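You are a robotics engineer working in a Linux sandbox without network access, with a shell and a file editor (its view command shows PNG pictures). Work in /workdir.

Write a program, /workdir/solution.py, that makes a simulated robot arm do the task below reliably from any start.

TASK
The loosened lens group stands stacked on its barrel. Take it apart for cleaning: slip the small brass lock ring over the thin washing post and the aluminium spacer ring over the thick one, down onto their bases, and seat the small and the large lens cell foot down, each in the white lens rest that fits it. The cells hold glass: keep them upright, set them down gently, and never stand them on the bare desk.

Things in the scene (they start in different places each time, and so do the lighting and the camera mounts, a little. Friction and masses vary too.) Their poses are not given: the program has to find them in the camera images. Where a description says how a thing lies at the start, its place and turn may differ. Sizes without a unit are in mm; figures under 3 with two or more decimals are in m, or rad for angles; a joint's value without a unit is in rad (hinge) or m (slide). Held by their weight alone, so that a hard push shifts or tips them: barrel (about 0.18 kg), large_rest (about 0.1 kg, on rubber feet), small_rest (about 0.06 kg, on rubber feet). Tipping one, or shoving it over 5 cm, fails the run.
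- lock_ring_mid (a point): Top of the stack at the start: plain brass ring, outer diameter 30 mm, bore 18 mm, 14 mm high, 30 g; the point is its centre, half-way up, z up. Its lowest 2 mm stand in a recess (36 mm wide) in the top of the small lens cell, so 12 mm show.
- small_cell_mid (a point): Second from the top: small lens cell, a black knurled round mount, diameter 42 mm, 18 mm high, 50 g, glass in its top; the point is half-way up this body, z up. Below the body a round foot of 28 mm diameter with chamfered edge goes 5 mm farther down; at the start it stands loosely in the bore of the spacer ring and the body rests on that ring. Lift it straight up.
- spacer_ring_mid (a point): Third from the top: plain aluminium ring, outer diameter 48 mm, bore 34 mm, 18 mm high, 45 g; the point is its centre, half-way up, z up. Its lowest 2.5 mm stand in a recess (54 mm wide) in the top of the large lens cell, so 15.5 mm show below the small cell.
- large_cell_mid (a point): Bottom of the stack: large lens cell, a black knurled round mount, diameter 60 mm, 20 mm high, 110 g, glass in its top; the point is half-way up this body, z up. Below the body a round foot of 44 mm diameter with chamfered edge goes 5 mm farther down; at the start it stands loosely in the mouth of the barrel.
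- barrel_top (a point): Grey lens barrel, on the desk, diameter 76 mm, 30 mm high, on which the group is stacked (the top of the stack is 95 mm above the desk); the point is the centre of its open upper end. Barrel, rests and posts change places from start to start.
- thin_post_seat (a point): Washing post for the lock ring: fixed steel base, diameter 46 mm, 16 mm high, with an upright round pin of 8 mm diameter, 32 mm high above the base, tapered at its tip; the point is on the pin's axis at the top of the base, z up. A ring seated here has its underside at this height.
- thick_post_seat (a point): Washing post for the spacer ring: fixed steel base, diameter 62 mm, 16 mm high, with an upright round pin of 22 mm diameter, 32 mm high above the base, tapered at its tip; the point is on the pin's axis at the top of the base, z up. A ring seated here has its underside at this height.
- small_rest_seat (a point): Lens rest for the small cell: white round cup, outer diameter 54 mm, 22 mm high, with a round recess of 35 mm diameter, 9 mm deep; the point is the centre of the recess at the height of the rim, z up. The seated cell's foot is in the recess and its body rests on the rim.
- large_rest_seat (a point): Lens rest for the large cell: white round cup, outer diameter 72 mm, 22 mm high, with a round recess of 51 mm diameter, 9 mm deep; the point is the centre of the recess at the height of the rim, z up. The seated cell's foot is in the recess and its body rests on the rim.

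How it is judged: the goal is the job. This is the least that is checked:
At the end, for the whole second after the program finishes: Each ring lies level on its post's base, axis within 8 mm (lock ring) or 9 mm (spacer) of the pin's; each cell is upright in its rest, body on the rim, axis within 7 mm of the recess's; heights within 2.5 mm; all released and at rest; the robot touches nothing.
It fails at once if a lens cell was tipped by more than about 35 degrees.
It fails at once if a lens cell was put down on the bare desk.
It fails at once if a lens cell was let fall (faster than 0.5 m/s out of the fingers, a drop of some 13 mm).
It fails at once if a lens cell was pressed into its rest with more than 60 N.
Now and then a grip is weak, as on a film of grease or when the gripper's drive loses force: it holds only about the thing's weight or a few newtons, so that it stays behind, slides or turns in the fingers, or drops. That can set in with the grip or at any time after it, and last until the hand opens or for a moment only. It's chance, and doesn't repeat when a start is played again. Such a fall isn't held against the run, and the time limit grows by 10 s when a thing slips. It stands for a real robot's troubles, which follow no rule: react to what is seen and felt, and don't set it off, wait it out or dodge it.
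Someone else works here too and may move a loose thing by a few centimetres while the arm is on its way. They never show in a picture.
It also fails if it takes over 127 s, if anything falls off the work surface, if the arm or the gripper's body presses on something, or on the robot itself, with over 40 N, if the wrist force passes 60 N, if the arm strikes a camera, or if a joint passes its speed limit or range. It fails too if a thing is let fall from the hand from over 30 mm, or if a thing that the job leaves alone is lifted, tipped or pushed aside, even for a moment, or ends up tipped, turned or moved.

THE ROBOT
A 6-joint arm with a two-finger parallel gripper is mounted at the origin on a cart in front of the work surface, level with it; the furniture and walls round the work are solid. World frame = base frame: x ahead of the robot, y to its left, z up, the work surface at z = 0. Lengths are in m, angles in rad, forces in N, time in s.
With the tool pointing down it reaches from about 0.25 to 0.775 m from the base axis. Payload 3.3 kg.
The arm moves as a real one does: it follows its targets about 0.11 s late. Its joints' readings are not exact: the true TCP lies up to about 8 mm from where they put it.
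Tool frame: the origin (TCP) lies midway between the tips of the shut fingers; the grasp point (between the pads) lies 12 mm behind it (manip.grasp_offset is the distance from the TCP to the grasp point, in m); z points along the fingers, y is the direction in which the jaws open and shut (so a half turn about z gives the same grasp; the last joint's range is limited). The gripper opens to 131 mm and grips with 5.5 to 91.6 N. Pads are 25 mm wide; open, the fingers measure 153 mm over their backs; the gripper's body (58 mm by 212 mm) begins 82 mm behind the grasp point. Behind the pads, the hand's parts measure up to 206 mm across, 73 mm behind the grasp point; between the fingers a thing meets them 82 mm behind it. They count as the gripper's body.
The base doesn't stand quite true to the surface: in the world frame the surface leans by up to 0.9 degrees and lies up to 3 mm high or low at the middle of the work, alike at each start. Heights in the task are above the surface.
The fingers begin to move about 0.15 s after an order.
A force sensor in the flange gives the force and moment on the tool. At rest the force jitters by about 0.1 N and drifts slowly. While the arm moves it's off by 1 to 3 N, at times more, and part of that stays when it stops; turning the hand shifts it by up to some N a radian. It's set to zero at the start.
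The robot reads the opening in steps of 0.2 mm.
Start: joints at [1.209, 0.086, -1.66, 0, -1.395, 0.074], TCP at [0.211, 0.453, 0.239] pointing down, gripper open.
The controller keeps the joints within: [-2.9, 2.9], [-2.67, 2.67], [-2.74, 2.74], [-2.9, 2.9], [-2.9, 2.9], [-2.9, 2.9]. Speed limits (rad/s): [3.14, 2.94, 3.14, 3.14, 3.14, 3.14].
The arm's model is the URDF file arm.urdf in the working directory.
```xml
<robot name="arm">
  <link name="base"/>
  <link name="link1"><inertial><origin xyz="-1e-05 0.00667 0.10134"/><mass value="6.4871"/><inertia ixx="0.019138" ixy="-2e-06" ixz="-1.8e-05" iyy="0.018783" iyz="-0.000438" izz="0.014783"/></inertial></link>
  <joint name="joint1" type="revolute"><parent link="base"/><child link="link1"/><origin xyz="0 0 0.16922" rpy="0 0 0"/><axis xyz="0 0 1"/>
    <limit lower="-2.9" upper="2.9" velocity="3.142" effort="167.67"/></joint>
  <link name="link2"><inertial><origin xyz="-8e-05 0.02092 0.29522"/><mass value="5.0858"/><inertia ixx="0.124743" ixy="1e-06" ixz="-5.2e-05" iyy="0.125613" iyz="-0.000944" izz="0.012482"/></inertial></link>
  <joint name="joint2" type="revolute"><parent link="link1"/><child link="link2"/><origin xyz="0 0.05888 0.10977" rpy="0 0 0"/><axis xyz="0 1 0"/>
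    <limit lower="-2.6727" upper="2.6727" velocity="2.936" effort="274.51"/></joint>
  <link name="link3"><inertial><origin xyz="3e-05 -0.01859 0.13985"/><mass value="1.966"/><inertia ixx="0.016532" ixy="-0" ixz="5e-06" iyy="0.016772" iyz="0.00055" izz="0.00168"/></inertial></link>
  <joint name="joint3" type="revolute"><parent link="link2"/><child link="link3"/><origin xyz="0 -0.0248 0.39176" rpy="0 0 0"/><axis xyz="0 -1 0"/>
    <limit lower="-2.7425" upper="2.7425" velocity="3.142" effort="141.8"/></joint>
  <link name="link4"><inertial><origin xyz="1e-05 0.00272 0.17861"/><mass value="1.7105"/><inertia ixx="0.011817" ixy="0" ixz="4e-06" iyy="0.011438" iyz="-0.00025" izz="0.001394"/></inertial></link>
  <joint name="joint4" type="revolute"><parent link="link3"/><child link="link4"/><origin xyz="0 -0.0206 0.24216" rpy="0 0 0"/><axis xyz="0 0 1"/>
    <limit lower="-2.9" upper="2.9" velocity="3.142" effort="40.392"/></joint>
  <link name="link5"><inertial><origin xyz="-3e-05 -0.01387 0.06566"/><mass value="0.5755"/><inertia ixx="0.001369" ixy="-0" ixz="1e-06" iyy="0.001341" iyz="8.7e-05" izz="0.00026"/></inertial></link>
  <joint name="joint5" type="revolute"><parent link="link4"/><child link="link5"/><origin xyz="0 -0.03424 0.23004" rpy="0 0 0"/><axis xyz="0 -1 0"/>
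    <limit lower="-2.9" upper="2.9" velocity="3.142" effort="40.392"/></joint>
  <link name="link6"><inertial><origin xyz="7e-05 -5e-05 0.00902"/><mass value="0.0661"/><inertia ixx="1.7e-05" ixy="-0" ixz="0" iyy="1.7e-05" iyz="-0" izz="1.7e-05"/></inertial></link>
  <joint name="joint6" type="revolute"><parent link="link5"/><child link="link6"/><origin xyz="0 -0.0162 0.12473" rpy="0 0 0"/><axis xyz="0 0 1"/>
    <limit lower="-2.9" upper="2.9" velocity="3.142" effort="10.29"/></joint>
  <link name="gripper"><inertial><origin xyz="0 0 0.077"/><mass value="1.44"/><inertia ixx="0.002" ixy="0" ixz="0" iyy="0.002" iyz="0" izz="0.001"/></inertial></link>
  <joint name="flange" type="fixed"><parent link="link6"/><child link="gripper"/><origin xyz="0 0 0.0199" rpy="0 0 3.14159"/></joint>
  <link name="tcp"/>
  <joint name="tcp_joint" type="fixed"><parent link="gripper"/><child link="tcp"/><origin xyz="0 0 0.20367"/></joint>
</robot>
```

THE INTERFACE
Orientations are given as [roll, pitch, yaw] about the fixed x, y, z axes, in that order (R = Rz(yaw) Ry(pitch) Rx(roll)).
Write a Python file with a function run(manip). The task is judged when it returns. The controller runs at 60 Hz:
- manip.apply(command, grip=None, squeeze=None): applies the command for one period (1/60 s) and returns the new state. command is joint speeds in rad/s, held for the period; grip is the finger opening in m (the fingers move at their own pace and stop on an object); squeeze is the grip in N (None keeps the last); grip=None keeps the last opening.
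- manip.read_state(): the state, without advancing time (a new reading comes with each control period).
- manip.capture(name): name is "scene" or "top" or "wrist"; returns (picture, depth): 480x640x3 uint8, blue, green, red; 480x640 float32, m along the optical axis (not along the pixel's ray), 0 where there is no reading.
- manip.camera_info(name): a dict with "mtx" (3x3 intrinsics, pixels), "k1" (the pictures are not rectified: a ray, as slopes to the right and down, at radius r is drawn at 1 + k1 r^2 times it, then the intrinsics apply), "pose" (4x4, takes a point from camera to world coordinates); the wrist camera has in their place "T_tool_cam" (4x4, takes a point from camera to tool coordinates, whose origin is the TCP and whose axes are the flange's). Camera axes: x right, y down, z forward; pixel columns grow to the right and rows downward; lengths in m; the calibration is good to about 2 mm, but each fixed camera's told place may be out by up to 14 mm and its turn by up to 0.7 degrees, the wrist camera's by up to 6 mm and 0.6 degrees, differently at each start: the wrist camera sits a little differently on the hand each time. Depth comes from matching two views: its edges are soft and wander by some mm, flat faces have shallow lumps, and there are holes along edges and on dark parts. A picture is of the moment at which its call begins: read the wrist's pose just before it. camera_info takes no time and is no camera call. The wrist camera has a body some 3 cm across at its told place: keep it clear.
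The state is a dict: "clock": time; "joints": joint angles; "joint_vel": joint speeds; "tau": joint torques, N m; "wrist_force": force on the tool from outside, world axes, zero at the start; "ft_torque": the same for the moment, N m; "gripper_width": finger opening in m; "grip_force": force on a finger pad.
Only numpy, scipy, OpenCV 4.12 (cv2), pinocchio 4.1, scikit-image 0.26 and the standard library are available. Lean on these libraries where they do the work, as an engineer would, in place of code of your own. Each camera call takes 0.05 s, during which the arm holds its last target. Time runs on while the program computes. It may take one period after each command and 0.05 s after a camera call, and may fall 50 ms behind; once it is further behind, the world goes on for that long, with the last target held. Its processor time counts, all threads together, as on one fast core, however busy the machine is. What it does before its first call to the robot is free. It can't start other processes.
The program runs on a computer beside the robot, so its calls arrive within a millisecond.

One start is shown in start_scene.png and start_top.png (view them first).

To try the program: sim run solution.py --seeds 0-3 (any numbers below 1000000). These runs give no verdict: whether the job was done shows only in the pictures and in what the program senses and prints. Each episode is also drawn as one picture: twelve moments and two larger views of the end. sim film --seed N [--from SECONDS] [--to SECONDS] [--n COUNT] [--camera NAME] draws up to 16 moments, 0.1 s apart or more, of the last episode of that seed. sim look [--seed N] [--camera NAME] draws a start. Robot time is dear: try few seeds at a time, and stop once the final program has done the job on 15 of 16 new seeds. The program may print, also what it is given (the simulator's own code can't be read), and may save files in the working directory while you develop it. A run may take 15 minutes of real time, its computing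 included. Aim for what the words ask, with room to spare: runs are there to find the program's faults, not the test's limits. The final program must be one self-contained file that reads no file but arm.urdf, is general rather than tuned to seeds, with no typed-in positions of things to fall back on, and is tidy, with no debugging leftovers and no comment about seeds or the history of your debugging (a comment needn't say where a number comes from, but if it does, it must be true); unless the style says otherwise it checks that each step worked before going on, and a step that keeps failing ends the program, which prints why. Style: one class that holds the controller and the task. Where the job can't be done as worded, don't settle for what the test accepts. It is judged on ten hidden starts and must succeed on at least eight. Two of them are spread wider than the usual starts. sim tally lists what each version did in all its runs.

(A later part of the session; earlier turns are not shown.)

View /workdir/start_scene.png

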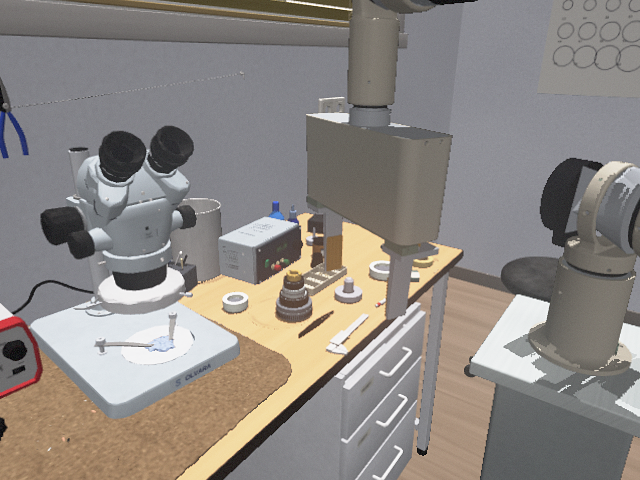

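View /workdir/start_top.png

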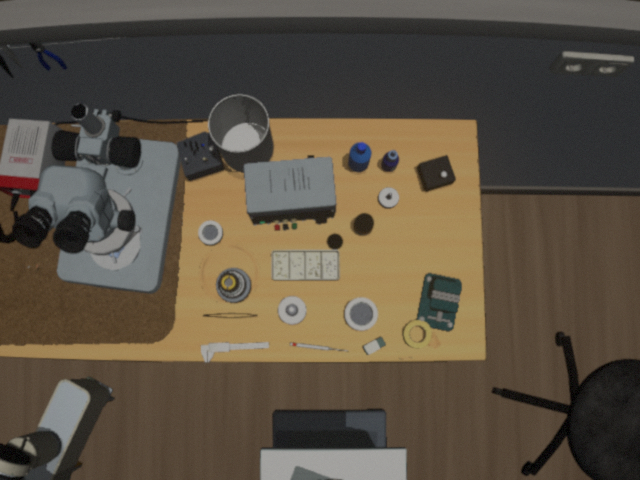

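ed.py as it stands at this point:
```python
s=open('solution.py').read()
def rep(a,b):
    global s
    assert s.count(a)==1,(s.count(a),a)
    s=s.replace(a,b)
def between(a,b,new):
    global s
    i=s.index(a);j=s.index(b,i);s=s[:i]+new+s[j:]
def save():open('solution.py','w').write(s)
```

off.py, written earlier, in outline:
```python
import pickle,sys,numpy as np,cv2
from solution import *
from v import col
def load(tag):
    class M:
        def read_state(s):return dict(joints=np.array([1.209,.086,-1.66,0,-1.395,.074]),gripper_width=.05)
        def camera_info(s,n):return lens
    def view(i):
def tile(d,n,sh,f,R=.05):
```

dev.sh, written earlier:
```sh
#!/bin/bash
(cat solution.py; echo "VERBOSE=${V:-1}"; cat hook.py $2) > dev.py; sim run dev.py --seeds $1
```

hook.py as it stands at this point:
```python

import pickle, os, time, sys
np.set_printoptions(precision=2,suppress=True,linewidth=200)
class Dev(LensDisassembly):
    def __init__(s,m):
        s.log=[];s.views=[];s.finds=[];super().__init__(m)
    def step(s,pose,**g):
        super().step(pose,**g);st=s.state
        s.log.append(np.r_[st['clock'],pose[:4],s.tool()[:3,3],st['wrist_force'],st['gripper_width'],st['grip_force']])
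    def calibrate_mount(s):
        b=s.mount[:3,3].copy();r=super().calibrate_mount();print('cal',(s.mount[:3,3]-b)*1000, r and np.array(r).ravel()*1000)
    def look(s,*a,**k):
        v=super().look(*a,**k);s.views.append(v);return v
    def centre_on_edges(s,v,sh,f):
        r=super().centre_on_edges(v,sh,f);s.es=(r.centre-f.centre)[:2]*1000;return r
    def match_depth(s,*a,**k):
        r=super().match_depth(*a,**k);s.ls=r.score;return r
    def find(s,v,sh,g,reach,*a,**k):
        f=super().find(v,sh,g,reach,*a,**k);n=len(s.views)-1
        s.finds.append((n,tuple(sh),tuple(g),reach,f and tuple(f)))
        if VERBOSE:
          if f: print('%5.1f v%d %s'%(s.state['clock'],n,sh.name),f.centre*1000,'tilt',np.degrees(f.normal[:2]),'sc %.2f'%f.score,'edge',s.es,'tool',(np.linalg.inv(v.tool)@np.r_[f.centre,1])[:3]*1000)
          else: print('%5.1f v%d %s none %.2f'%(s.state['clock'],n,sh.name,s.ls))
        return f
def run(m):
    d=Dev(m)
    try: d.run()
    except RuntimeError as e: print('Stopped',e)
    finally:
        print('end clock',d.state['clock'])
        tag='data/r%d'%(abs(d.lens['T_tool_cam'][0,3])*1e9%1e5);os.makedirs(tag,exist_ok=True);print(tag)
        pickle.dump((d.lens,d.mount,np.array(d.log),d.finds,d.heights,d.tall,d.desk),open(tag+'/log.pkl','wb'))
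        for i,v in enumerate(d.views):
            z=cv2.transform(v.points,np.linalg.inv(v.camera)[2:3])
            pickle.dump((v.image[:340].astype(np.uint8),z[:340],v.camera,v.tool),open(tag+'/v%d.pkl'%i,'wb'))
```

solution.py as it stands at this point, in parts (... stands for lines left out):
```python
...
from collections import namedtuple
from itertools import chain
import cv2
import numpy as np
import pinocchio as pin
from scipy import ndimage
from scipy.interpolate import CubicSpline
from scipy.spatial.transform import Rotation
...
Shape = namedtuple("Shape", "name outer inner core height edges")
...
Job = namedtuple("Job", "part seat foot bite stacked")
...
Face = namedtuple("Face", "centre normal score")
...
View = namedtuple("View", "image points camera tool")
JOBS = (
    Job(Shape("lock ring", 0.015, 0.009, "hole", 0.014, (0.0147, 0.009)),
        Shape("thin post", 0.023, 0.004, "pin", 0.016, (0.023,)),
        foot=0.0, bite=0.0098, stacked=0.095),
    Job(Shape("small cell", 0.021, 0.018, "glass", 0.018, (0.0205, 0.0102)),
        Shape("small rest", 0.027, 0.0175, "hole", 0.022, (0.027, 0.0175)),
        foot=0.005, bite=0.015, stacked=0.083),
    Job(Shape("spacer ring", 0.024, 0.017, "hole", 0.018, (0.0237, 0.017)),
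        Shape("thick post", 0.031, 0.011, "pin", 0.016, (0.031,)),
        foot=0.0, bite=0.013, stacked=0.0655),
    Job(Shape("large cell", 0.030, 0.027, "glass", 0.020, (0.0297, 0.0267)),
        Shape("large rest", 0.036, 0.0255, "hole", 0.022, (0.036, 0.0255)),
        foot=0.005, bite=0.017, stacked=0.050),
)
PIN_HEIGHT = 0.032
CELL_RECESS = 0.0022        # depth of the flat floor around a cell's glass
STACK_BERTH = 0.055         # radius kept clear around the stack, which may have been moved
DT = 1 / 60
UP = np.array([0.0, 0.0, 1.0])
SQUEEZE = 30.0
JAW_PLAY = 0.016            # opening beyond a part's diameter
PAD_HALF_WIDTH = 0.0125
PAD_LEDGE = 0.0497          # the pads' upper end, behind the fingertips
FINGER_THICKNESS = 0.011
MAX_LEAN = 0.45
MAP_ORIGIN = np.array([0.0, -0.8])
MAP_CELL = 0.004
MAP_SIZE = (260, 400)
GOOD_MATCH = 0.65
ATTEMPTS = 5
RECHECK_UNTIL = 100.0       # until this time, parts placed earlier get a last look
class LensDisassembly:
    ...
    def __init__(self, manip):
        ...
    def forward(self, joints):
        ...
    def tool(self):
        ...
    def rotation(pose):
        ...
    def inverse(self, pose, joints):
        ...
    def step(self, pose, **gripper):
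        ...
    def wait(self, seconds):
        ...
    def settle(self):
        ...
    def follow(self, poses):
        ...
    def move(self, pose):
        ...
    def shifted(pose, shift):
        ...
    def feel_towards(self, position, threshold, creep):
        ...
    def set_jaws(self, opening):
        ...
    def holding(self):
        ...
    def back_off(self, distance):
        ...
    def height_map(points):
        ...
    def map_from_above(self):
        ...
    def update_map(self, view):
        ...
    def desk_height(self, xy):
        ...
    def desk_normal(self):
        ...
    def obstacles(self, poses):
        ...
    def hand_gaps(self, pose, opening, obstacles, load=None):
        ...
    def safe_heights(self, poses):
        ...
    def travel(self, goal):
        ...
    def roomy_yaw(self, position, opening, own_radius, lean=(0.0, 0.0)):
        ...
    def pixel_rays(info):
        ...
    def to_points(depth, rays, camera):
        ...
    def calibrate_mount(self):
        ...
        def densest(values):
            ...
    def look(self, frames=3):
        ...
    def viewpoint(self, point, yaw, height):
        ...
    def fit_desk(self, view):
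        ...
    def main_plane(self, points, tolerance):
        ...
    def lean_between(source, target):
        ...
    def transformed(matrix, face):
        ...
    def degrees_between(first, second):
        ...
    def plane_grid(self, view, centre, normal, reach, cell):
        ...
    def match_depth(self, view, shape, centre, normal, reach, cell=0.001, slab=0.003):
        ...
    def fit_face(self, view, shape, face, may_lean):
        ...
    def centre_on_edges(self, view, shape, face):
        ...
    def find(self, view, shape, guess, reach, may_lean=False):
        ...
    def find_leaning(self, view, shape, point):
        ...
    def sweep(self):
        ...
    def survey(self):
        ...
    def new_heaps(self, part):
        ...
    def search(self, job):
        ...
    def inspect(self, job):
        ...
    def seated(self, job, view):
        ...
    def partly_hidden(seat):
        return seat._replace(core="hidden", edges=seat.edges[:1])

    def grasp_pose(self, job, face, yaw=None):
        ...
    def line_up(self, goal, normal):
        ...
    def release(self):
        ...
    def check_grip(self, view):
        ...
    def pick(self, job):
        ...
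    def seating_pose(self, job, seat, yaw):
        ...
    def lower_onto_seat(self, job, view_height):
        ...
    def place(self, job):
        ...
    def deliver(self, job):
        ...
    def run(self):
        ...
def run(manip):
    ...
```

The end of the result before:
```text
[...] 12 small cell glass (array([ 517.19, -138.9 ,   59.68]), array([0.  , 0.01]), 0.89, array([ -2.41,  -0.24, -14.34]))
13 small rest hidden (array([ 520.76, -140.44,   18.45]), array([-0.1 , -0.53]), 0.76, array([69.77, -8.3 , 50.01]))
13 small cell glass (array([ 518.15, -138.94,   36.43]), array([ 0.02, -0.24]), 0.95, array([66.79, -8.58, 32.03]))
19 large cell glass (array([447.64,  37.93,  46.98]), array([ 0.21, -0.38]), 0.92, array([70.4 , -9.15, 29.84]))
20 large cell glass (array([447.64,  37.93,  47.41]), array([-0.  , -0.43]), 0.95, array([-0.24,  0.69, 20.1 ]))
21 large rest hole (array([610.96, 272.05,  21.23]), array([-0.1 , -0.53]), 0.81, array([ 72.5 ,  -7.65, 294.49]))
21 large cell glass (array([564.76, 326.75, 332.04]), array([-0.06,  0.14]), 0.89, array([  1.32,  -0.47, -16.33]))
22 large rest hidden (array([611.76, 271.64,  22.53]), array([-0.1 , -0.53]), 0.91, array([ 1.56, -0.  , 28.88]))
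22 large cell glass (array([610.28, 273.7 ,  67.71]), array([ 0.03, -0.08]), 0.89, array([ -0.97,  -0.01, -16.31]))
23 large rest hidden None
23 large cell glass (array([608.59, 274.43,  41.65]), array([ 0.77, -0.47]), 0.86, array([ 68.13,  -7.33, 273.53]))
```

```bash
cd /workdir; python3 - <<'E'
from ed import *
rep('''        return seat._replace(core="hidden", edges''','''        """A seat of which only the rim shows; depth rounds its edge off by about 1 mm."""
        return seat._replace(outer=seat.outer - 0.001, core="hidden", edges''')
save()
h=open('hook.py').read()
h=h.replace("def run(m):","""    def feel_towards(s,p,th,creep):
        r=super().feel_towards(p,th,creep)
        if r or VERBOSE: print('%5.1f feel'%s.state['clock'],r,(s.tool()[:3,3]-p)*1000,end='\\n' if VERBOSE else ' | ')
        return r
    def check_grip(s,v):
        r=super().check_grip(v)
        if VERBOSE or not r:print('%5.1f grip'%s.state['clock'],r,s.grip.centre*1000,np.degrees(s.grip.normal[:2]),s.state['grip_force'],s.state['gripper_width'])
        return r
    def seated(s,j,v):
        r=super().seated(j,v);o=(s.faces[j.part].centre-s.faces[j.seat].centre)*1000
        if np.hypot(*o[:2])<50:print('%5.1f seated'%s.state['clock'],j.part.name,r,o)
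        return r
def run(m):""").replace("print('end clock',d.state['clock'])","print('max z held',max([l[3] for l in d.log if l[12]>1],default=0),end=' ')")
open('hook.py','w').write(h)
E
V=0 ./dev.sh 3-6 touch.py
```

```text
seed 3: ran (83.22 s, 1.12 s of it while the program computed)
  peaks (forces smoothed over 0.04 s; joint_speed as a share of its limit): {'wrist_N': 18.39, 'joint_speed': 0.52}; upsets: ['small_rest was moved 25 mm at 1.2 s']
  printed:
    cal [-0.45  0.45  0.95] None
     10.3 feel True [ 0.43 -0.03  6.87] | TOUCH True -0.13241634489061932 [-1.08 -1.14 10.96]
     25.1 feel True [0.4  0.06 3.85] |  27.2 seated lock ring True [-0.38  0.68 13.86]
     41.1 feel True [ 0.47 -0.12  4.26] |  43.2 seated small cell True [ 2.28  0.71 18.52]
     56.2 feel True [ 0.45 -0.45  3.91] |  58.1 seated spacer ring True [ 1.04 -0.01 18.04]
     72.0 feel True [ 0.5  -0.26  3.88] |  74.0 seated large cell True [ 1.21 -0.76 20.19]
     76.0 seated lock ring True [ 2.62  1.28 13.1 ]
     79.8 seated small cell True [ 1.68  0.72 18.26]
     81.7 seated spacer ring True [ 1.04 -0.31 17.73]
    Done: both rings are on their posts and both cells in their rests.
    max z held 0.13012423077878657 data/r78946
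seed 4: ran (81.9 s, 1.05 s of it while the program computed)
  peaks (forces smoothed over 0.04 s; joint_speed as a share of its limit): {'wrist_N': 11.59, 'joint_speed': 0.68}
  printed:
    cal [-2.    0.65 -5.9 ] None
     10.9 feel True [0.3  0.26 6.78] | TOUCH True -0.21585378950032819 [-1.72  4.08  7.42]
     24.7 feel True [ 0.28 -0.56  3.77] |  27.0 seated lock ring True [-0.12 -0.72 14.07]
     40.4 feel True [ 0.42 -0.34  4.07] |  42.3 seated small cell True [ 0.65 -0.75 18.14]
     54.1 feel True [0.46 0.04 3.7 ] |  56.1 seated spacer ring True [-0.01  0.02 17.94]
     70.4 feel True [0.35 0.08 3.95] |  72.4 seated large cell True [ 1.18 -1.17 20.03]
     75.4 seated lock ring True [-0.52 -0.72 14.  ]
     78.1 seated small cell True [ 2.15 -1.05 17.73]
     80.3 seated spacer ring True [-0.32  0.02 17.66]
    Done: both rings are on their posts and both cells in their rests.
    max z held 0.1339853630326122 data/r84669
seed 5: ran (99.6 s, 0.68 s of it while the program computed)
  peaks (forces smoothed over 0.04 s; joint_speed as a share of its limit): {'wrist_N': 7.04, 'joint_speed': 0.34}
  printed:
    cal [-5.   -0.85 -3.45] None
     18.7 feel True [0.38 0.14 6.74] | TOUCH True -0.25998954940449626 [ 1.68 -0.98  7.41]
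     37.0 feel True [ 0.54 -0.24  3.72] |  39.4 seated lock ring False [ 0.52  1.23 13.43]
    lock ring: it was not held firmly and was put back
     50.4 seated lock ring False [ 0.87  1.46 13.22]
     63.9 feel True [ 0.65 -0.2   3.74] |  66.3 seated lock ring False [ 0.53  1.18 13.06]
     79.8 feel True [ 0.63 -0.22  3.78] |  82.2 seated lock ring False [ 0.01  1.06 13.04]
     95.7 feel True [ 0.55 -0.24  3.8 ] |  98.2 seated lock ring False [ 0.14  1.04 13.06]
    Stopped the lock ring is not on the thin post after 5 tries
    max z held 0.28417264493625216 data/r68223
seed 6: ran (98.53 s, 0.92 s of it while the program computed)
  peaks (forces smoothed over 0.04 s; joint_speed as a share of its limit): {'wrist_N': 12.27, 'joint_speed': 0.63}
  printed:
    cal [ 0.1  -1.2   2.35] None
     10.1 feel True [0.33 0.24 7.21] | TOUCH True 0.20985210678969163 [ 0.81 -3.23  9.1 ]
    lock ring: it was not held firmly and was put back
     34.2 feel True [0.41 0.18 4.03] |  36.3 seated lock ring True [-0.17  0.62 14.07]
     42.8 grip False [-1.61  0.23  3.07] [ 0.05 -0.02] 0.0 0.032088
    small cell: it slid out of the fingers as it was lifted
     56.9 feel True [0.43 0.1  4.3 ] |  58.7 seated small cell True [ 0.24  0.06 18.26]
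     72.9 feel True [0.45 0.11 4.  ] |  75.0 seated spacer ring True [-0.14  0.76 18.06]
     87.6 feel True [ 0.3  -0.54  4.19] |  89.4 seated large cell True [ 0.11 -1.   19.98]
     92.4 seated lock ring True [-0.17 -0.08 14.01]
     95.1 seated small cell True [ 0.24  0.05 18.33]
     97.0 seated spacer ring True [-1.94  1.36 18.4 ]
    Done: both rings are on their posts and both cells in their rests.
    max z held 0.10520301718464475 data/r81852
seed 3 drawn, picture: /workdir/pics/film_10_3.png
seed 4 drawn, picture: /workdir/pics/film_10_4.png
seed 5 drawn, picture: /workdir/pics/film_10_5.png
seed 6 drawn, picture: /workdir/pics/film_10_6.png
4 run
```

View /workdir/pics/film_10_5.png

```bash
cd /workdir; cat > lg.py <<'E'
from off import *
d=load(sys.argv[1]);L=d.log.copy();L[:,1:4]*=1000;L[:,5:8]*=1000;L[:,11]*=1000
a,b,k=float(sys.argv[2]),float(sys.argv[3]),int(sys.argv[4])
print(L[(L[:,0]>a)&(L[:,0]<b)][::k])
E
python3 lg.py r68223 0 52 50;  python3 lg.py r81852 14.5 19 8;python3 lg.py r81852 41 43.5 6
python3 -c "
from off import *
d=load('r68223');cv2.imwrite('m2.png',cv2.resize(np.vstack([col(d.heights,0,.13),col(d.tall,0,.5)])[::-1,::-1],None,fx=2.5,fy=2.5,interpolation=0))
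for n,sh,g,r,f in d.finds: print(n,sh[0],f and (f[0]*1000,np.degrees(f[1][:2]),f[2]))
"
```

View /workdir/m2.png

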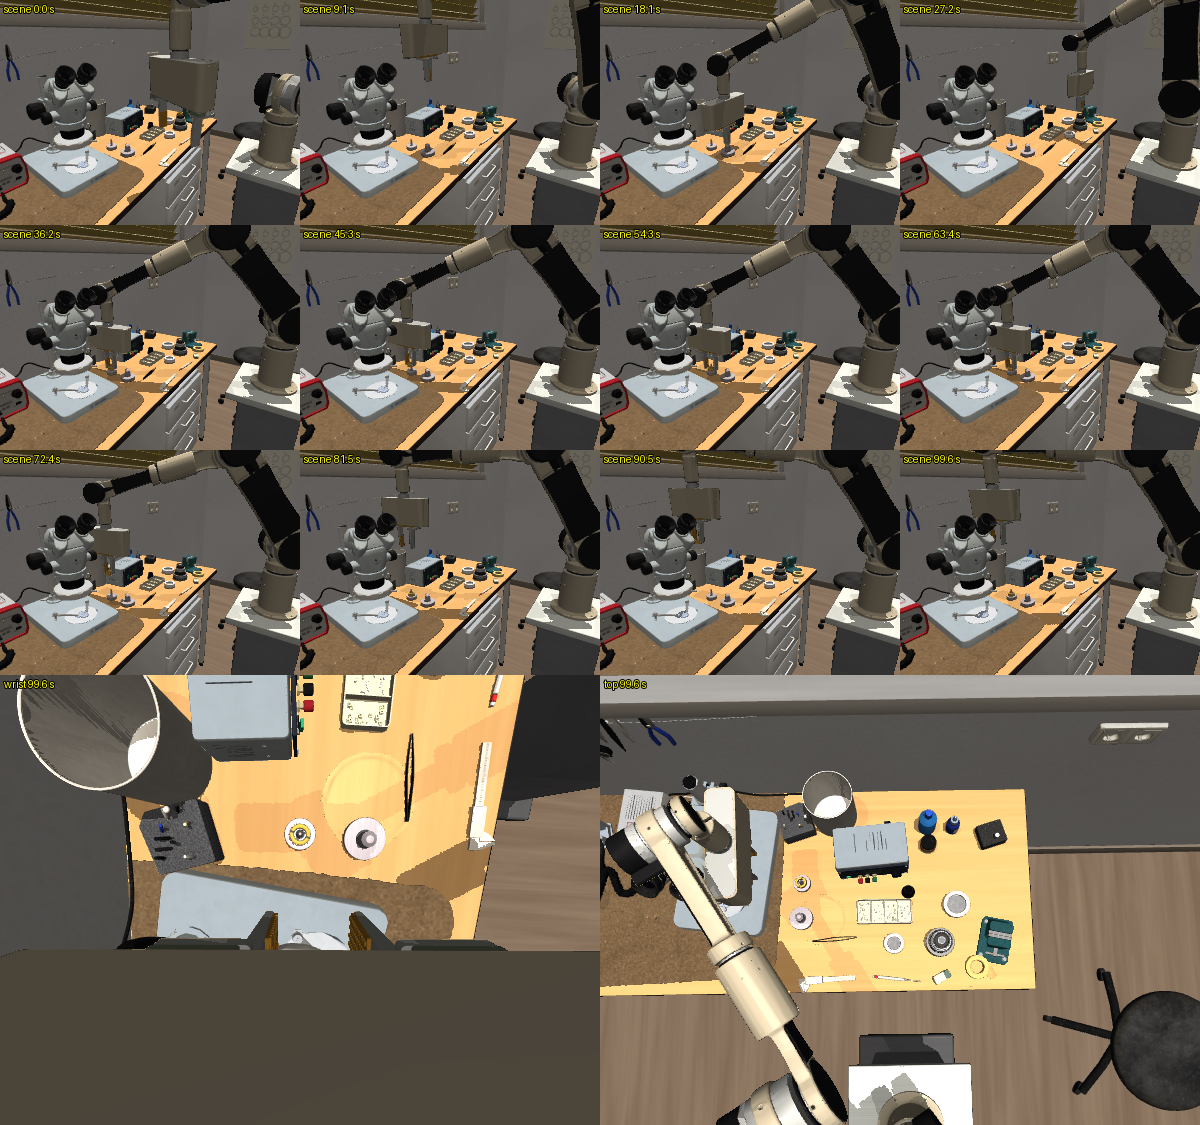

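```text
[[   0.47  210.94  453.06  238.07    1.13  210.94  453.06  238.07   -0.2    -0.13    0.08  131.21    0.  ]
 [   1.3   344.53  283.94  153.63    0.48  315.79  319.84  157.57    1.34    1.96   -1.7   131.21    0.  ]
 [   2.13  441.51  161.16  227.18   -0.    441.    161.32  227.04    2.73   -0.33   -0.26  131.21    0.  ]
 [   3.28  465.88   23.32  218.34   -0.    458.79   54.99  200.54    2.35   -1.46   -0.67  131.21    0.  ]
 [   4.52  458.46  -65.27  196.41   -0.    466.44  -30.74  216.83    2.86    1.36    0.85  131.21    0.  ]
 [   5.77  441.64 -159.13  228.21    0.    441.71 -161.23  229.23    3.03   -0.94   -0.14  130.37    0.  ]
 [   6.6   457.68   82.48  110.32    0.    455.96   35.61  135.25    2.86   -0.52   -0.64    0.5     0.  ]
 [   7.43  470.9   281.64   67.95    0.    471.05  278.65   67.99    2.85   -0.49    0.34    0.5     0.  ]
 [   8.42  470.9   281.73  265.11    0.    470.92  281.85  221.54    2.85   -0.64   -0.21    0.5     0.  ]
 [   9.25  533.47  289.42  328.11    0.    530.52  292.49  329.31    4.17   -0.35    0.66    0.5     0.  ]
 [  10.08  533.47  289.42  317.48    0.    533.73  289.7   322.75    2.64   -1.16    0.35    0.5     0.  ]
 [  10.92  533.47  289.42  288.31    0.    533.55  289.58  292.33    2.53   -0.75    0.59    0.5     0.  ]
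 [  11.75  533.47  289.42  259.14    0.    533.64  289.63  264.8     1.93   -1.25    0.      0.5     0.  ]
 [  12.58  533.47  289.42  229.98    0.    533.7   289.47  233.96    2.71   -0.98    0.51    0.5     0.  ]
 [  13.42  533.47  289.42  200.81    0.    533.72  289.49  204.78    2.57   -1.01    0.3     0.5     0.  ]
 [  14.25  533.47  289.42  171.64    0.    533.74  289.5   175.61    3.18   -0.91    0.08    0.5     0.  ]
 [  15.08  533.47  289.42  142.48    0.    533.76  289.51  146.44    2.94   -0.24   -0.07    0.5     0.  ]
 [  15.92  533.47  289.42  113.31    0.    533.78  289.53  117.27    2.09   -1.03    0.21    0.5     0.  ]
 [  16.75  533.47  289.42   84.14    0.    533.8   289.54   88.1     2.26   -1.19    0.69    0.5     0.  ]
 [  17.58  533.47  289.42   55.94    0.    533.8   289.54   58.96    2.7    -0.78    0.2     0.5     0.  ]
 [  18.42  533.47  289.42   49.99    0.    533.83  289.56   51.15    2.75   -0.79    0.67    0.5     0.  ]
 [  19.25  533.47  289.42   69.86    0.    533.71  289.48   69.62    2.47   -0.68   -0.02   18.48    0.  ]
 [  20.08  533.47  289.42  150.14    0.    532.01  288.42  108.24    2.29   -1.63   -2.13   46.03    0.  ]
 [  20.92  530.21  279.57  326.48    0.    533.29  287.39  329.52    3.42    0.29    0.52   46.03    0.  ]
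 [  21.75  438.41    2.46  185.31    0.    450.12   41.65  206.17    3.14   -2.23    0.9    46.03    0.  ]
 [  22.58  407.52  -90.78  123.37    0.    409.45  -90.83  133.26    3.02   -1.21    0.99   46.03    0.  ]
 [  23.57  467.46  -82.49  113.32    0.    466.99  -85.4   111.94    3.67   -0.81   -0.18   46.03    0.  ]
 [  24.55  467.56  -82.94  107.93    0.    468.02  -82.6   113.82    2.14   -1.09   -0.01   46.03    0.  ]
 [  25.38  467.58  -82.65   84.98    0.    467.79  -82.56   85.95    2.74   -0.77    0.13   46.03    0.  ]
 [  26.22  467.58  -82.68   87.23    0.    467.97  -82.59   84.47    2.98   -0.59    0.77   29.4    30.  ]
 [  27.2   467.58  -82.84  105.18    0.    467.85  -82.82  105.01    2.7    -0.84   -0.16   29.4    30.  ]
 [  28.03  477.17  -54.28  105.09   -0.1   475.59  -61.73  106.89    2.14   -1.49    0.99   29.4    30.  ]
 [  28.87  514.05   55.56  137.27   -0.47  508.62   38.87  129.73    3.05   -2.29   -0.25   29.4    30.  ]
 [  29.7   564.97  207.2   217.25   -0.99  558.89  189.7   209.61    3.06   -2.87   -0.53   29.4    30.  ]
 [  30.53  602.85  320.01  275.68   -1.38  599.38  311.24  273.38    3.03   -3.92   -0.2    29.4    30.  ]
 [  31.37  613.37  351.32  283.15   -1.49  613.29  350.85  283.67    2.95   -4.62   -0.07   29.4    30.  ]
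 [  32.35  624.65  306.76  263.58   -1.49  621.51  318.15  269.22    2.81   -3.66   -0.26   29.4    30.  ]
 [  33.18  629.08  289.19  225.78   -1.49  629.69  289.33  240.08    2.9    -4.25    0.43   29.4    30.  ]
 [  34.02  629.08  289.19   78.49   -1.49  629.42  289.24   90.89    2.78   -4.16    0.52   29.4    30.  ]
 [  35.    629.18  288.4    66.77   -1.49  629.52  289.17   70.8     2.74   -4.05    0.15   29.4    30.  ]
 [  35.83  629.21  288.77   37.61   -1.49  629.58  288.73   41.57    2.73   -4.46    0.     29.4    30.  ]
 [  36.67  629.22  288.95   23.23   -1.49  629.78  288.78   24.58    2.91   -4.3    -0.1    29.4    30.  ]
 [  37.5   629.22  288.95   22.71   -1.49  629.68  288.73   23.05    2.76   -4.41    0.34   46.03    0.  ]
 [  38.33  629.2   288.67  176.97   -1.49  628.02  288.15  130.91    4.4    -4.62   -1.85   46.03    0.  ]
 [  39.17  616.08  348.62  278.     -1.49  618.35  338.99  277.09    1.88   -3.29    1.26   46.03    0.  ]
 [  40.15  629.71  290.76  249.16   -1.49  628.46  290.52  248.83    2.85   -5.3    -0.3    46.03    0.  ]
 [  40.98  629.71  290.76   66.61   -1.49  629.55  291.2    68.96    3.5    -4.26   -0.45   46.03    0.  ]
 [  41.97  629.39  288.91   55.36   -1.49  630.01  288.95   60.12    2.56   -4.11    0.24   46.03    0.  ]
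 [  42.8   629.52  289.21   26.44   -1.49  629.97  289.03   30.17    2.36   -4.57    0.33   46.03    0.  ]
 [  43.63  629.54  289.25   23.09   -1.49  630.04  289.05   23.6     2.58   -4.08    0.08   29.4    30.  ]
 [  44.47  629.39  288.91   55.09   -1.49  630.03  289.11   55.83    2.34   -4.18   -0.96   30.07    9.78]
 [  45.45  629.46  289.07   40.18   -1.49  629.7   289.36   41.63    2.71   -4.59   -0.79   30.07    9.78]
 [  46.28  629.49  289.13   34.34   -1.49  629.76  289.37   35.54    2.5    -4.26    0.25   30.07    9.78]
 [  47.12  629.51  289.19   28.51   -1.49  629.81  289.39   29.69    2.33   -4.23    0.39   30.07    9.78]
 [  47.95  629.54  289.25   23.09   -1.49  629.93  289.29   23.89    2.83   -4.18    0.32   30.07    9.78]
 [  48.78  629.43  288.99   47.01   -1.49  626.71  287.63   28.6     1.45   -4.51   -2.07   46.03    0.  ]
 [  49.62  629.42  288.99  248.73   -1.49  630.74  289.98  237.27    2.48   -3.97    2.68   46.03    0.  ]
 [  50.6   616.12  349.39  279.38   -1.49  615.82  349.83  280.65    2.75   -3.91    0.16   46.03    0.  ]
 [  51.43  629.95  291.34  186.36   -1.49  631.75  292.81  224.24    2.22   -3.22    1.21   46.03    0.  ]]
[[  14.52  539.47 -119.84  108.07   -0.04  539.3  -118.8   113.44    2.18   -3.48    0.41   46.03    0.  ]
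 [  14.65  539.46 -119.76  103.41   -0.04  541.35 -119.16  110.85    2.52   -3.67    0.69   46.03    0.  ]
 [  14.78  539.45 -119.68   98.74   -0.04  540.85 -119.1   104.46    1.83   -3.05    0.15   46.03    0.  ]
 [  14.92  539.45 -119.6    94.08   -0.04  539.99 -119.17   98.47    1.76   -3.5     0.1    46.03    0.  ]
 [  15.05  539.44 -119.52   89.41   -0.04  539.89 -119.46   93.57    2.01   -3.85    0.36   46.03    0.  ]
 [  15.18  539.43 -119.47   86.12   -0.04  539.78 -119.55   88.91    2.13   -3.39    0.21   46.03    0.  ]
 [  15.32  539.43 -119.45   85.16   -0.04  539.53 -119.53   86.14    2.35   -3.52    0.25   46.03    0.  ]
 [  15.45  539.43 -119.44   84.23   -0.04  539.84 -119.58   85.47    2.14   -3.37    0.37   46.03    0.  ]
 [  15.58  539.43 -119.43   83.95   -0.04  539.86 -119.59   84.7     1.92   -3.11    0.3    46.03    0.  ]
 [  15.72  539.43 -119.43   83.95   -0.04  539.76 -119.58   84.41    2.13   -2.75    0.46   46.03    0.  ]
 [  15.85  539.43 -119.43   83.95   -0.04  539.77 -119.58   84.41    2.2    -3.15    0.51   34.94    0.  ]
 [  15.98  539.43 -119.43   83.95   -0.04  539.78 -119.53   84.41    2.22   -3.29    0.42   28.56   30.  ]
 [  16.12  539.43 -119.44   84.65   -0.04  539.78 -119.53   84.4     2.18   -3.31    0.68   28.56   14.9 ]
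 [  16.25  539.44 -119.56   91.21   -0.04  539.78 -119.53   84.41    2.41   -3.15    0.59   28.56   11.95]
 [  16.38  539.45 -119.7    99.56   -0.04  536.65 -118.97   88.23    1.65   -3.43   -1.13   28.56   11.94]
 [  16.52  539.46 -119.74  101.94   -0.04  539.15 -119.39   98.68    2.39   -3.43    0.52   28.56   11.94]
 [  16.65  539.46 -119.74  101.94   -0.04  540.04 -119.75  102.12    2.56   -3.67   -0.41   28.56   11.94]
 [  16.93  539.46 -119.74  101.94   -0.04  539.61 -119.72  102.12    2.27   -3.4    -0.61   28.56   11.94]
 [  17.07  539.46 -119.73  101.43   -0.04  539.58 -119.72  102.12    2.69   -3.65   -0.72   28.56   11.94]
 [  17.2   539.46 -119.71  100.49   -0.04  539.58 -119.72  102.12    2.29   -3.66   -0.74   28.56   11.94]
 [  17.33  539.45 -119.7    99.56   -0.04  539.58 -119.72  102.12    2.29   -3.46   -0.71   28.56   11.94]
 [  17.47  539.45 -119.68   98.63   -0.04  540.06 -119.8   102.11    2.27   -3.68   -0.94   28.56   11.94]
 [  17.6   539.45 -119.67   97.69   -0.04  541.21 -120.    101.7     1.74   -3.5    -0.63   28.56   11.94]
 [  17.73  539.45 -119.65   96.76   -0.04  541.32 -120.02   99.99    2.2    -3.47   -0.43   28.56   11.94]
 [  17.87  539.45 -119.63   95.83   -0.04  540.36 -119.87   97.78    2.32   -3.52   -0.56   28.56   11.94]
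 [  18.    539.45 -119.62   94.89   -0.04  539.99 -119.82   96.34    1.86   -3.41   -0.33   28.56   11.94]
 [  18.13  539.45 -119.6    93.96   -0.04  539.89 -119.81   95.26    2.15   -3.28   -0.13   28.56   11.94]
 [  18.27  539.44 -119.59   93.03   -0.04  539.81 -119.8    94.24    2.06   -3.58   -0.08   28.56   11.94]
 [  18.4   539.44 -119.57   92.1    -0.04  539.77 -119.8    93.26    2.26   -3.43    0.32   28.56   11.94]
 [  18.53  539.44 -119.55   91.16   -0.04  539.75 -119.8    92.3     2.21   -3.12    0.14   28.56   11.94]
 [  18.67  539.44 -119.54   90.23   -0.04  539.74 -119.81   91.36    2.07   -3.36   -0.06   28.56   11.94]
 [  18.8   539.44 -119.52   89.3    -0.04  539.73 -119.81   90.42    2.08   -3.19    0.17   28.56   11.94]
 [  18.93  539.44 -119.51   88.36   -0.04  539.73 -119.81   89.49    1.98   -3.65   -0.13   28.56   11.94]]
[[  41.02  539.04 -119.82   76.97   -0.57  539.29 -120.11   81.11    2.03   -5.06    0.16   57.96    0.  ]
 [  41.12  539.03 -119.76   73.47   -0.57  539.31 -120.14   77.54    1.69   -5.16   -0.16   57.96    0.  ]
 [  41.22  539.03 -119.7    70.27   -0.57  539.3  -120.16   73.99    2.14   -5.45    0.26   57.96    0.  ]
 [  41.32  539.02 -119.68   68.94   -0.57  539.16 -120.12   70.79    1.65   -5.42   -0.07   57.96    0.  ]
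 [  41.42  539.02 -119.67   68.24   -0.57  539.04 -120.     69.14    1.48   -5.02    0.29   57.96    0.  ]
 [  41.52  539.02 -119.66   67.54   -0.57  539.3  -120.05   68.66    1.34   -5.25    0.01   57.96    0.  ]
 [  41.62  539.02 -119.65   67.06   -0.57  539.45 -120.08   68.16    1.37   -5.42    0.35   57.96    0.  ]
 [  41.72  539.02 -119.65   67.06   -0.57  539.33 -120.06   67.63    1.6    -5.25    0.15   57.96    0.  ]
 [  41.82  539.02 -119.65   67.06   -0.57  539.29 -120.05   67.5     2.04   -4.91    0.12   57.96    0.  ]
 [  41.92  539.02 -119.65   67.06   -0.57  539.31 -120.06   67.5     1.52   -5.07    0.26   52.92    0.  ]
 [  42.02  539.02 -119.65   67.06   -0.57  539.31 -120.06   67.5     1.54   -5.05    0.24   41.33   30.  ]
 [  42.12  539.02 -119.65   67.06   -0.57  539.31 -120.06   67.5     1.75   -5.02    0.43   41.33   30.  ]
 [  42.22  539.02 -119.66   67.76   -0.57  539.31 -120.06   67.5     1.71   -4.85    0.27   41.83    4.18]
 [  42.32  539.03 -119.74   72.14   -0.57  539.31 -120.06   67.5     1.67   -5.07    0.28   41.83    3.74]
 [  42.42  539.04 -119.85   78.91   -0.57  537.71 -119.78   68.15    1.65   -4.91   -1.53   41.83    3.74]
 [  42.52  539.05 -119.94   83.92   -0.57  536.23 -119.49   73.99    1.11   -4.92   -1.36   41.66    3.73]
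 [  42.62  539.05 -119.95   85.06   -0.57  538.54 -119.84   81.8     1.79   -5.3     0.61   37.63    0.  ]
 [  42.72  539.05 -119.95   85.06   -0.57  539.73 -120.02   85.15    2.16   -5.22   -0.04   32.76    0.  ]
 [  42.82  539.05 -119.95   85.06   -0.57  539.43 -119.97   85.29    1.79   -5.06   -0.78   32.09    0.  ]
 [  43.07  539.05 -119.95   85.06   -0.57  539.22 -119.93   85.29    1.76   -5.24   -0.26   31.92    0.  ]
 [  43.17  539.05 -119.95   85.06   -0.57  539.19 -119.92   85.29    1.69   -5.04    0.09   34.61    0.  ]
 [  43.27  539.05 -119.95   85.06   -0.57  539.17 -119.92   85.29    1.5    -5.22   -0.45   52.25    0.  ]
 [  43.37  539.05 -119.95   85.06   -0.57  539.41 -119.96   85.49    1.91   -5.27   -0.17   57.29    0.  ]
 [  43.47  539.05 -119.95   85.06   -0.57  539.5  -119.98   85.56    2.09   -5.34   -0.1    57.96    0.  ]]
0 thin post (array([627.47, 290.91,  19.23]), array([-0.04, -0.72]), 0.8800841514726507)
0 small rest (array([464.97,  41.43,  22.08]), array([-0.04, -0.72]), 0.9092987804878049)
0 thick post (array([532.37, 290.61,  19.02]), array([-0.04, -0.72]), 0.9224100563502384)
0 lock ring (array([468.97, -81.76,  93.33]), array([-0.04, -0.72]), 0.8634538152610441)
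1 thin post None
1 small rest (array([464.44,  40.81,  22.49]), array([-0.1 , -0.75]), 0.743140243902439)
1 thick post (array([ 404.25, -179.16,   12.39]), array([-0.1 , -0.75]), 0.7716186252771619)
1 large rest (array([ 569.84, -126.38,   20.65]), array([-0.1 , -0.75]), 0.8592184368737475)
1 lock ring (array([468.54, -81.88,  93.71]), array([-0.1 , -0.75]), 0.8035714285714286)
2 thin post (array([ 513.19, -214.82,   10.92]), array([-0.2 , -0.75]), 0.7726432532347505)
2 small rest (array([463.97,  40.22,  23.06]), array([-0.2 , -0.75]), 0.8605182926829268)
2 thick post (array([ 505.19, -222.42,   10.4 ]), array([-0.2 , -0.75]), 0.766704416761042)
2 large rest (array([ 569.27, -127.27,   21.38]), array([-0.2 , -0.75]), 0.814629258517034)
2 lock ring (array([467.57, -82.97,  94.35]), array([-0.2 , -0.75]), 0.8191964285714286)
3 thick post (array([533.47, 289.42,  18.54]), array([-0.04, -0.72]), 0.9243421052631579)
4 lock ring (array([467.47, -82.27,  94.08]), array([-0.04, -0.72]), 0.8772321428571429)
5 lock ring (array([467.57, -82.76,  93.84]), array([-0.04, -0.72]), 0.8638392857142857)
6 lock ring (array([468.09, -82.38, 111.95]), array([ 0.42, -0.91]), 0.8682634730538922)
7 thin post (array([629.27, 289.71,  19.16]), array([-0.04, -0.72]), 0.8807989690721649)
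7 lock ring (array([613.63, 351.24, 293.33]), array([ 0.18, -0.54]), 0.8198198198198198)
8 thin post (array([629.27, 288.91,  19.07]), array([-0.04, -0.72]), 0.9423076923076923)
8 lock ring (array([629.7 , 289.14,  82.37]), array([-0.13, -1.53]), 0.8580060422960725)
9 lock ring (array([629.8 , 290.95,  32.58]), array([-0.27, -0.6 ]), 0.6986607142857143)
9 thin post (array([629.27, 289.7 ,  20.41]), array([-0.04, -0.72]), 0.8247809762202754)
10 lock ring (array([629.49, 289.14,  32.89]), array([-0.27, -0.6 ]), 0.8333333333333334)
11 lock ring (array([629.94, 288.63,  65.03]), array([-0.11, -0.95]), 0.8771428571428571)
12 lock ring (array([630.15, 291.17,  32.38]), array([-0.62,  0.53]), 0.7098214285714286)
12 thin post (array([629.27, 289.79,  20.59]), array([-0.04, -0.72]), 0.7945879458794588)
13 lock ring (array([629.84, 289.17,  32.82]), array([-0.62,  0.53]), 0.8033707865168539)
14 lock ring (array([630.44, 288.84,  65.15]), array([-0.13, -1.08]), 0.8583815028901735)
15 thin post (array([629.27, 289.71,  19.3 ]), array([-0.04, -0.72]), 0.8478401031592521)
15 lock ring (array([615.55, 349.72, 293.48]), array([ 0.69, -1.83]), 0.8230088495575221)
16 thin post (array([629.27, 288.91,  19.08]), array([-0.04, -0.72]), 0.9497282608695652)
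16 lock ring (array([629.72, 289.2 ,  82.04]), array([ 0.15, -2.56]), 0.8235294117647058)
17 lock ring (array([629.8 , 290.89,  32.36]), array([-0.5 ,  0.09]), 0.6964285714285714)
17 thin post (array([629.27, 289.7 ,  20.46]), array([-0.04, -0.72]), 0.8022528160200251)
18 lock ring (array([629.5 , 289.19,  32.83]), array([-0.5 ,  0.09]), 0.8013392857142857)
19 lock ring (array([630.05, 288.91,  65.1 ]), array([-0.36, -0.79]), 0.8728323699421965)
20 thin post (array([629.37, 289.71,  19.24]), array([-0.04, -0.72]), 0.8679123711340206)
20 lock ring (array([615.63, 349.67, 293.53]), array([ 0.66, -1.24]), 0.8154761904761905)
21 thin post (array([629.07, 288.81,  19.06]), array([-0.04, -0.72]), 0.9438356164383561)
21 lock ring (array([629.93, 289.41,  82.34]), array([ 0.55, -2.03]), 0.8542274052478134)
22 lock ring (array([629.38, 290.77,  32.28]), array([-0.35, -0.74]), 0.6919642857142857)
22 thin post (array([629.37, 289.7 ,  20.46]), array([-0.04, -0.72]), 0.8117359413202934)
23 lock ring (array([629.38, 288.96,  32.85]), array([-0.35, -0.74]), 0.8181818181818182)
24 lock ring (array([629.62, 288.72,  65.08]), array([-0.07, -1.09]), 0.8761061946902655)
25 thin post (array([629.37, 289.71,  19.25]), array([-0.04, -0.72]), 0.8785166240409207)
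25 lock ring (array([615.75, 349.88, 293.57]), array([ 0.62, -0.62]), 0.8459302325581395)
26 thin post (array([629.07, 288.91,  19.07]), array([-0.04, -0.72]), 0.9619565217391305)
26 lock ring (array([629.8 , 289.45,  82.42]), array([ 0.25, -1.05]), 0.8367346938775511)
27 lock ring (array([629.51, 290.75,  32.31]), array([0.26, 0.64]), 0.6964285714285714)
27 thin post (array([629.37, 289.7 ,  20.43]), array([-0.04, -0.72]), 0.8009708737864077)
```

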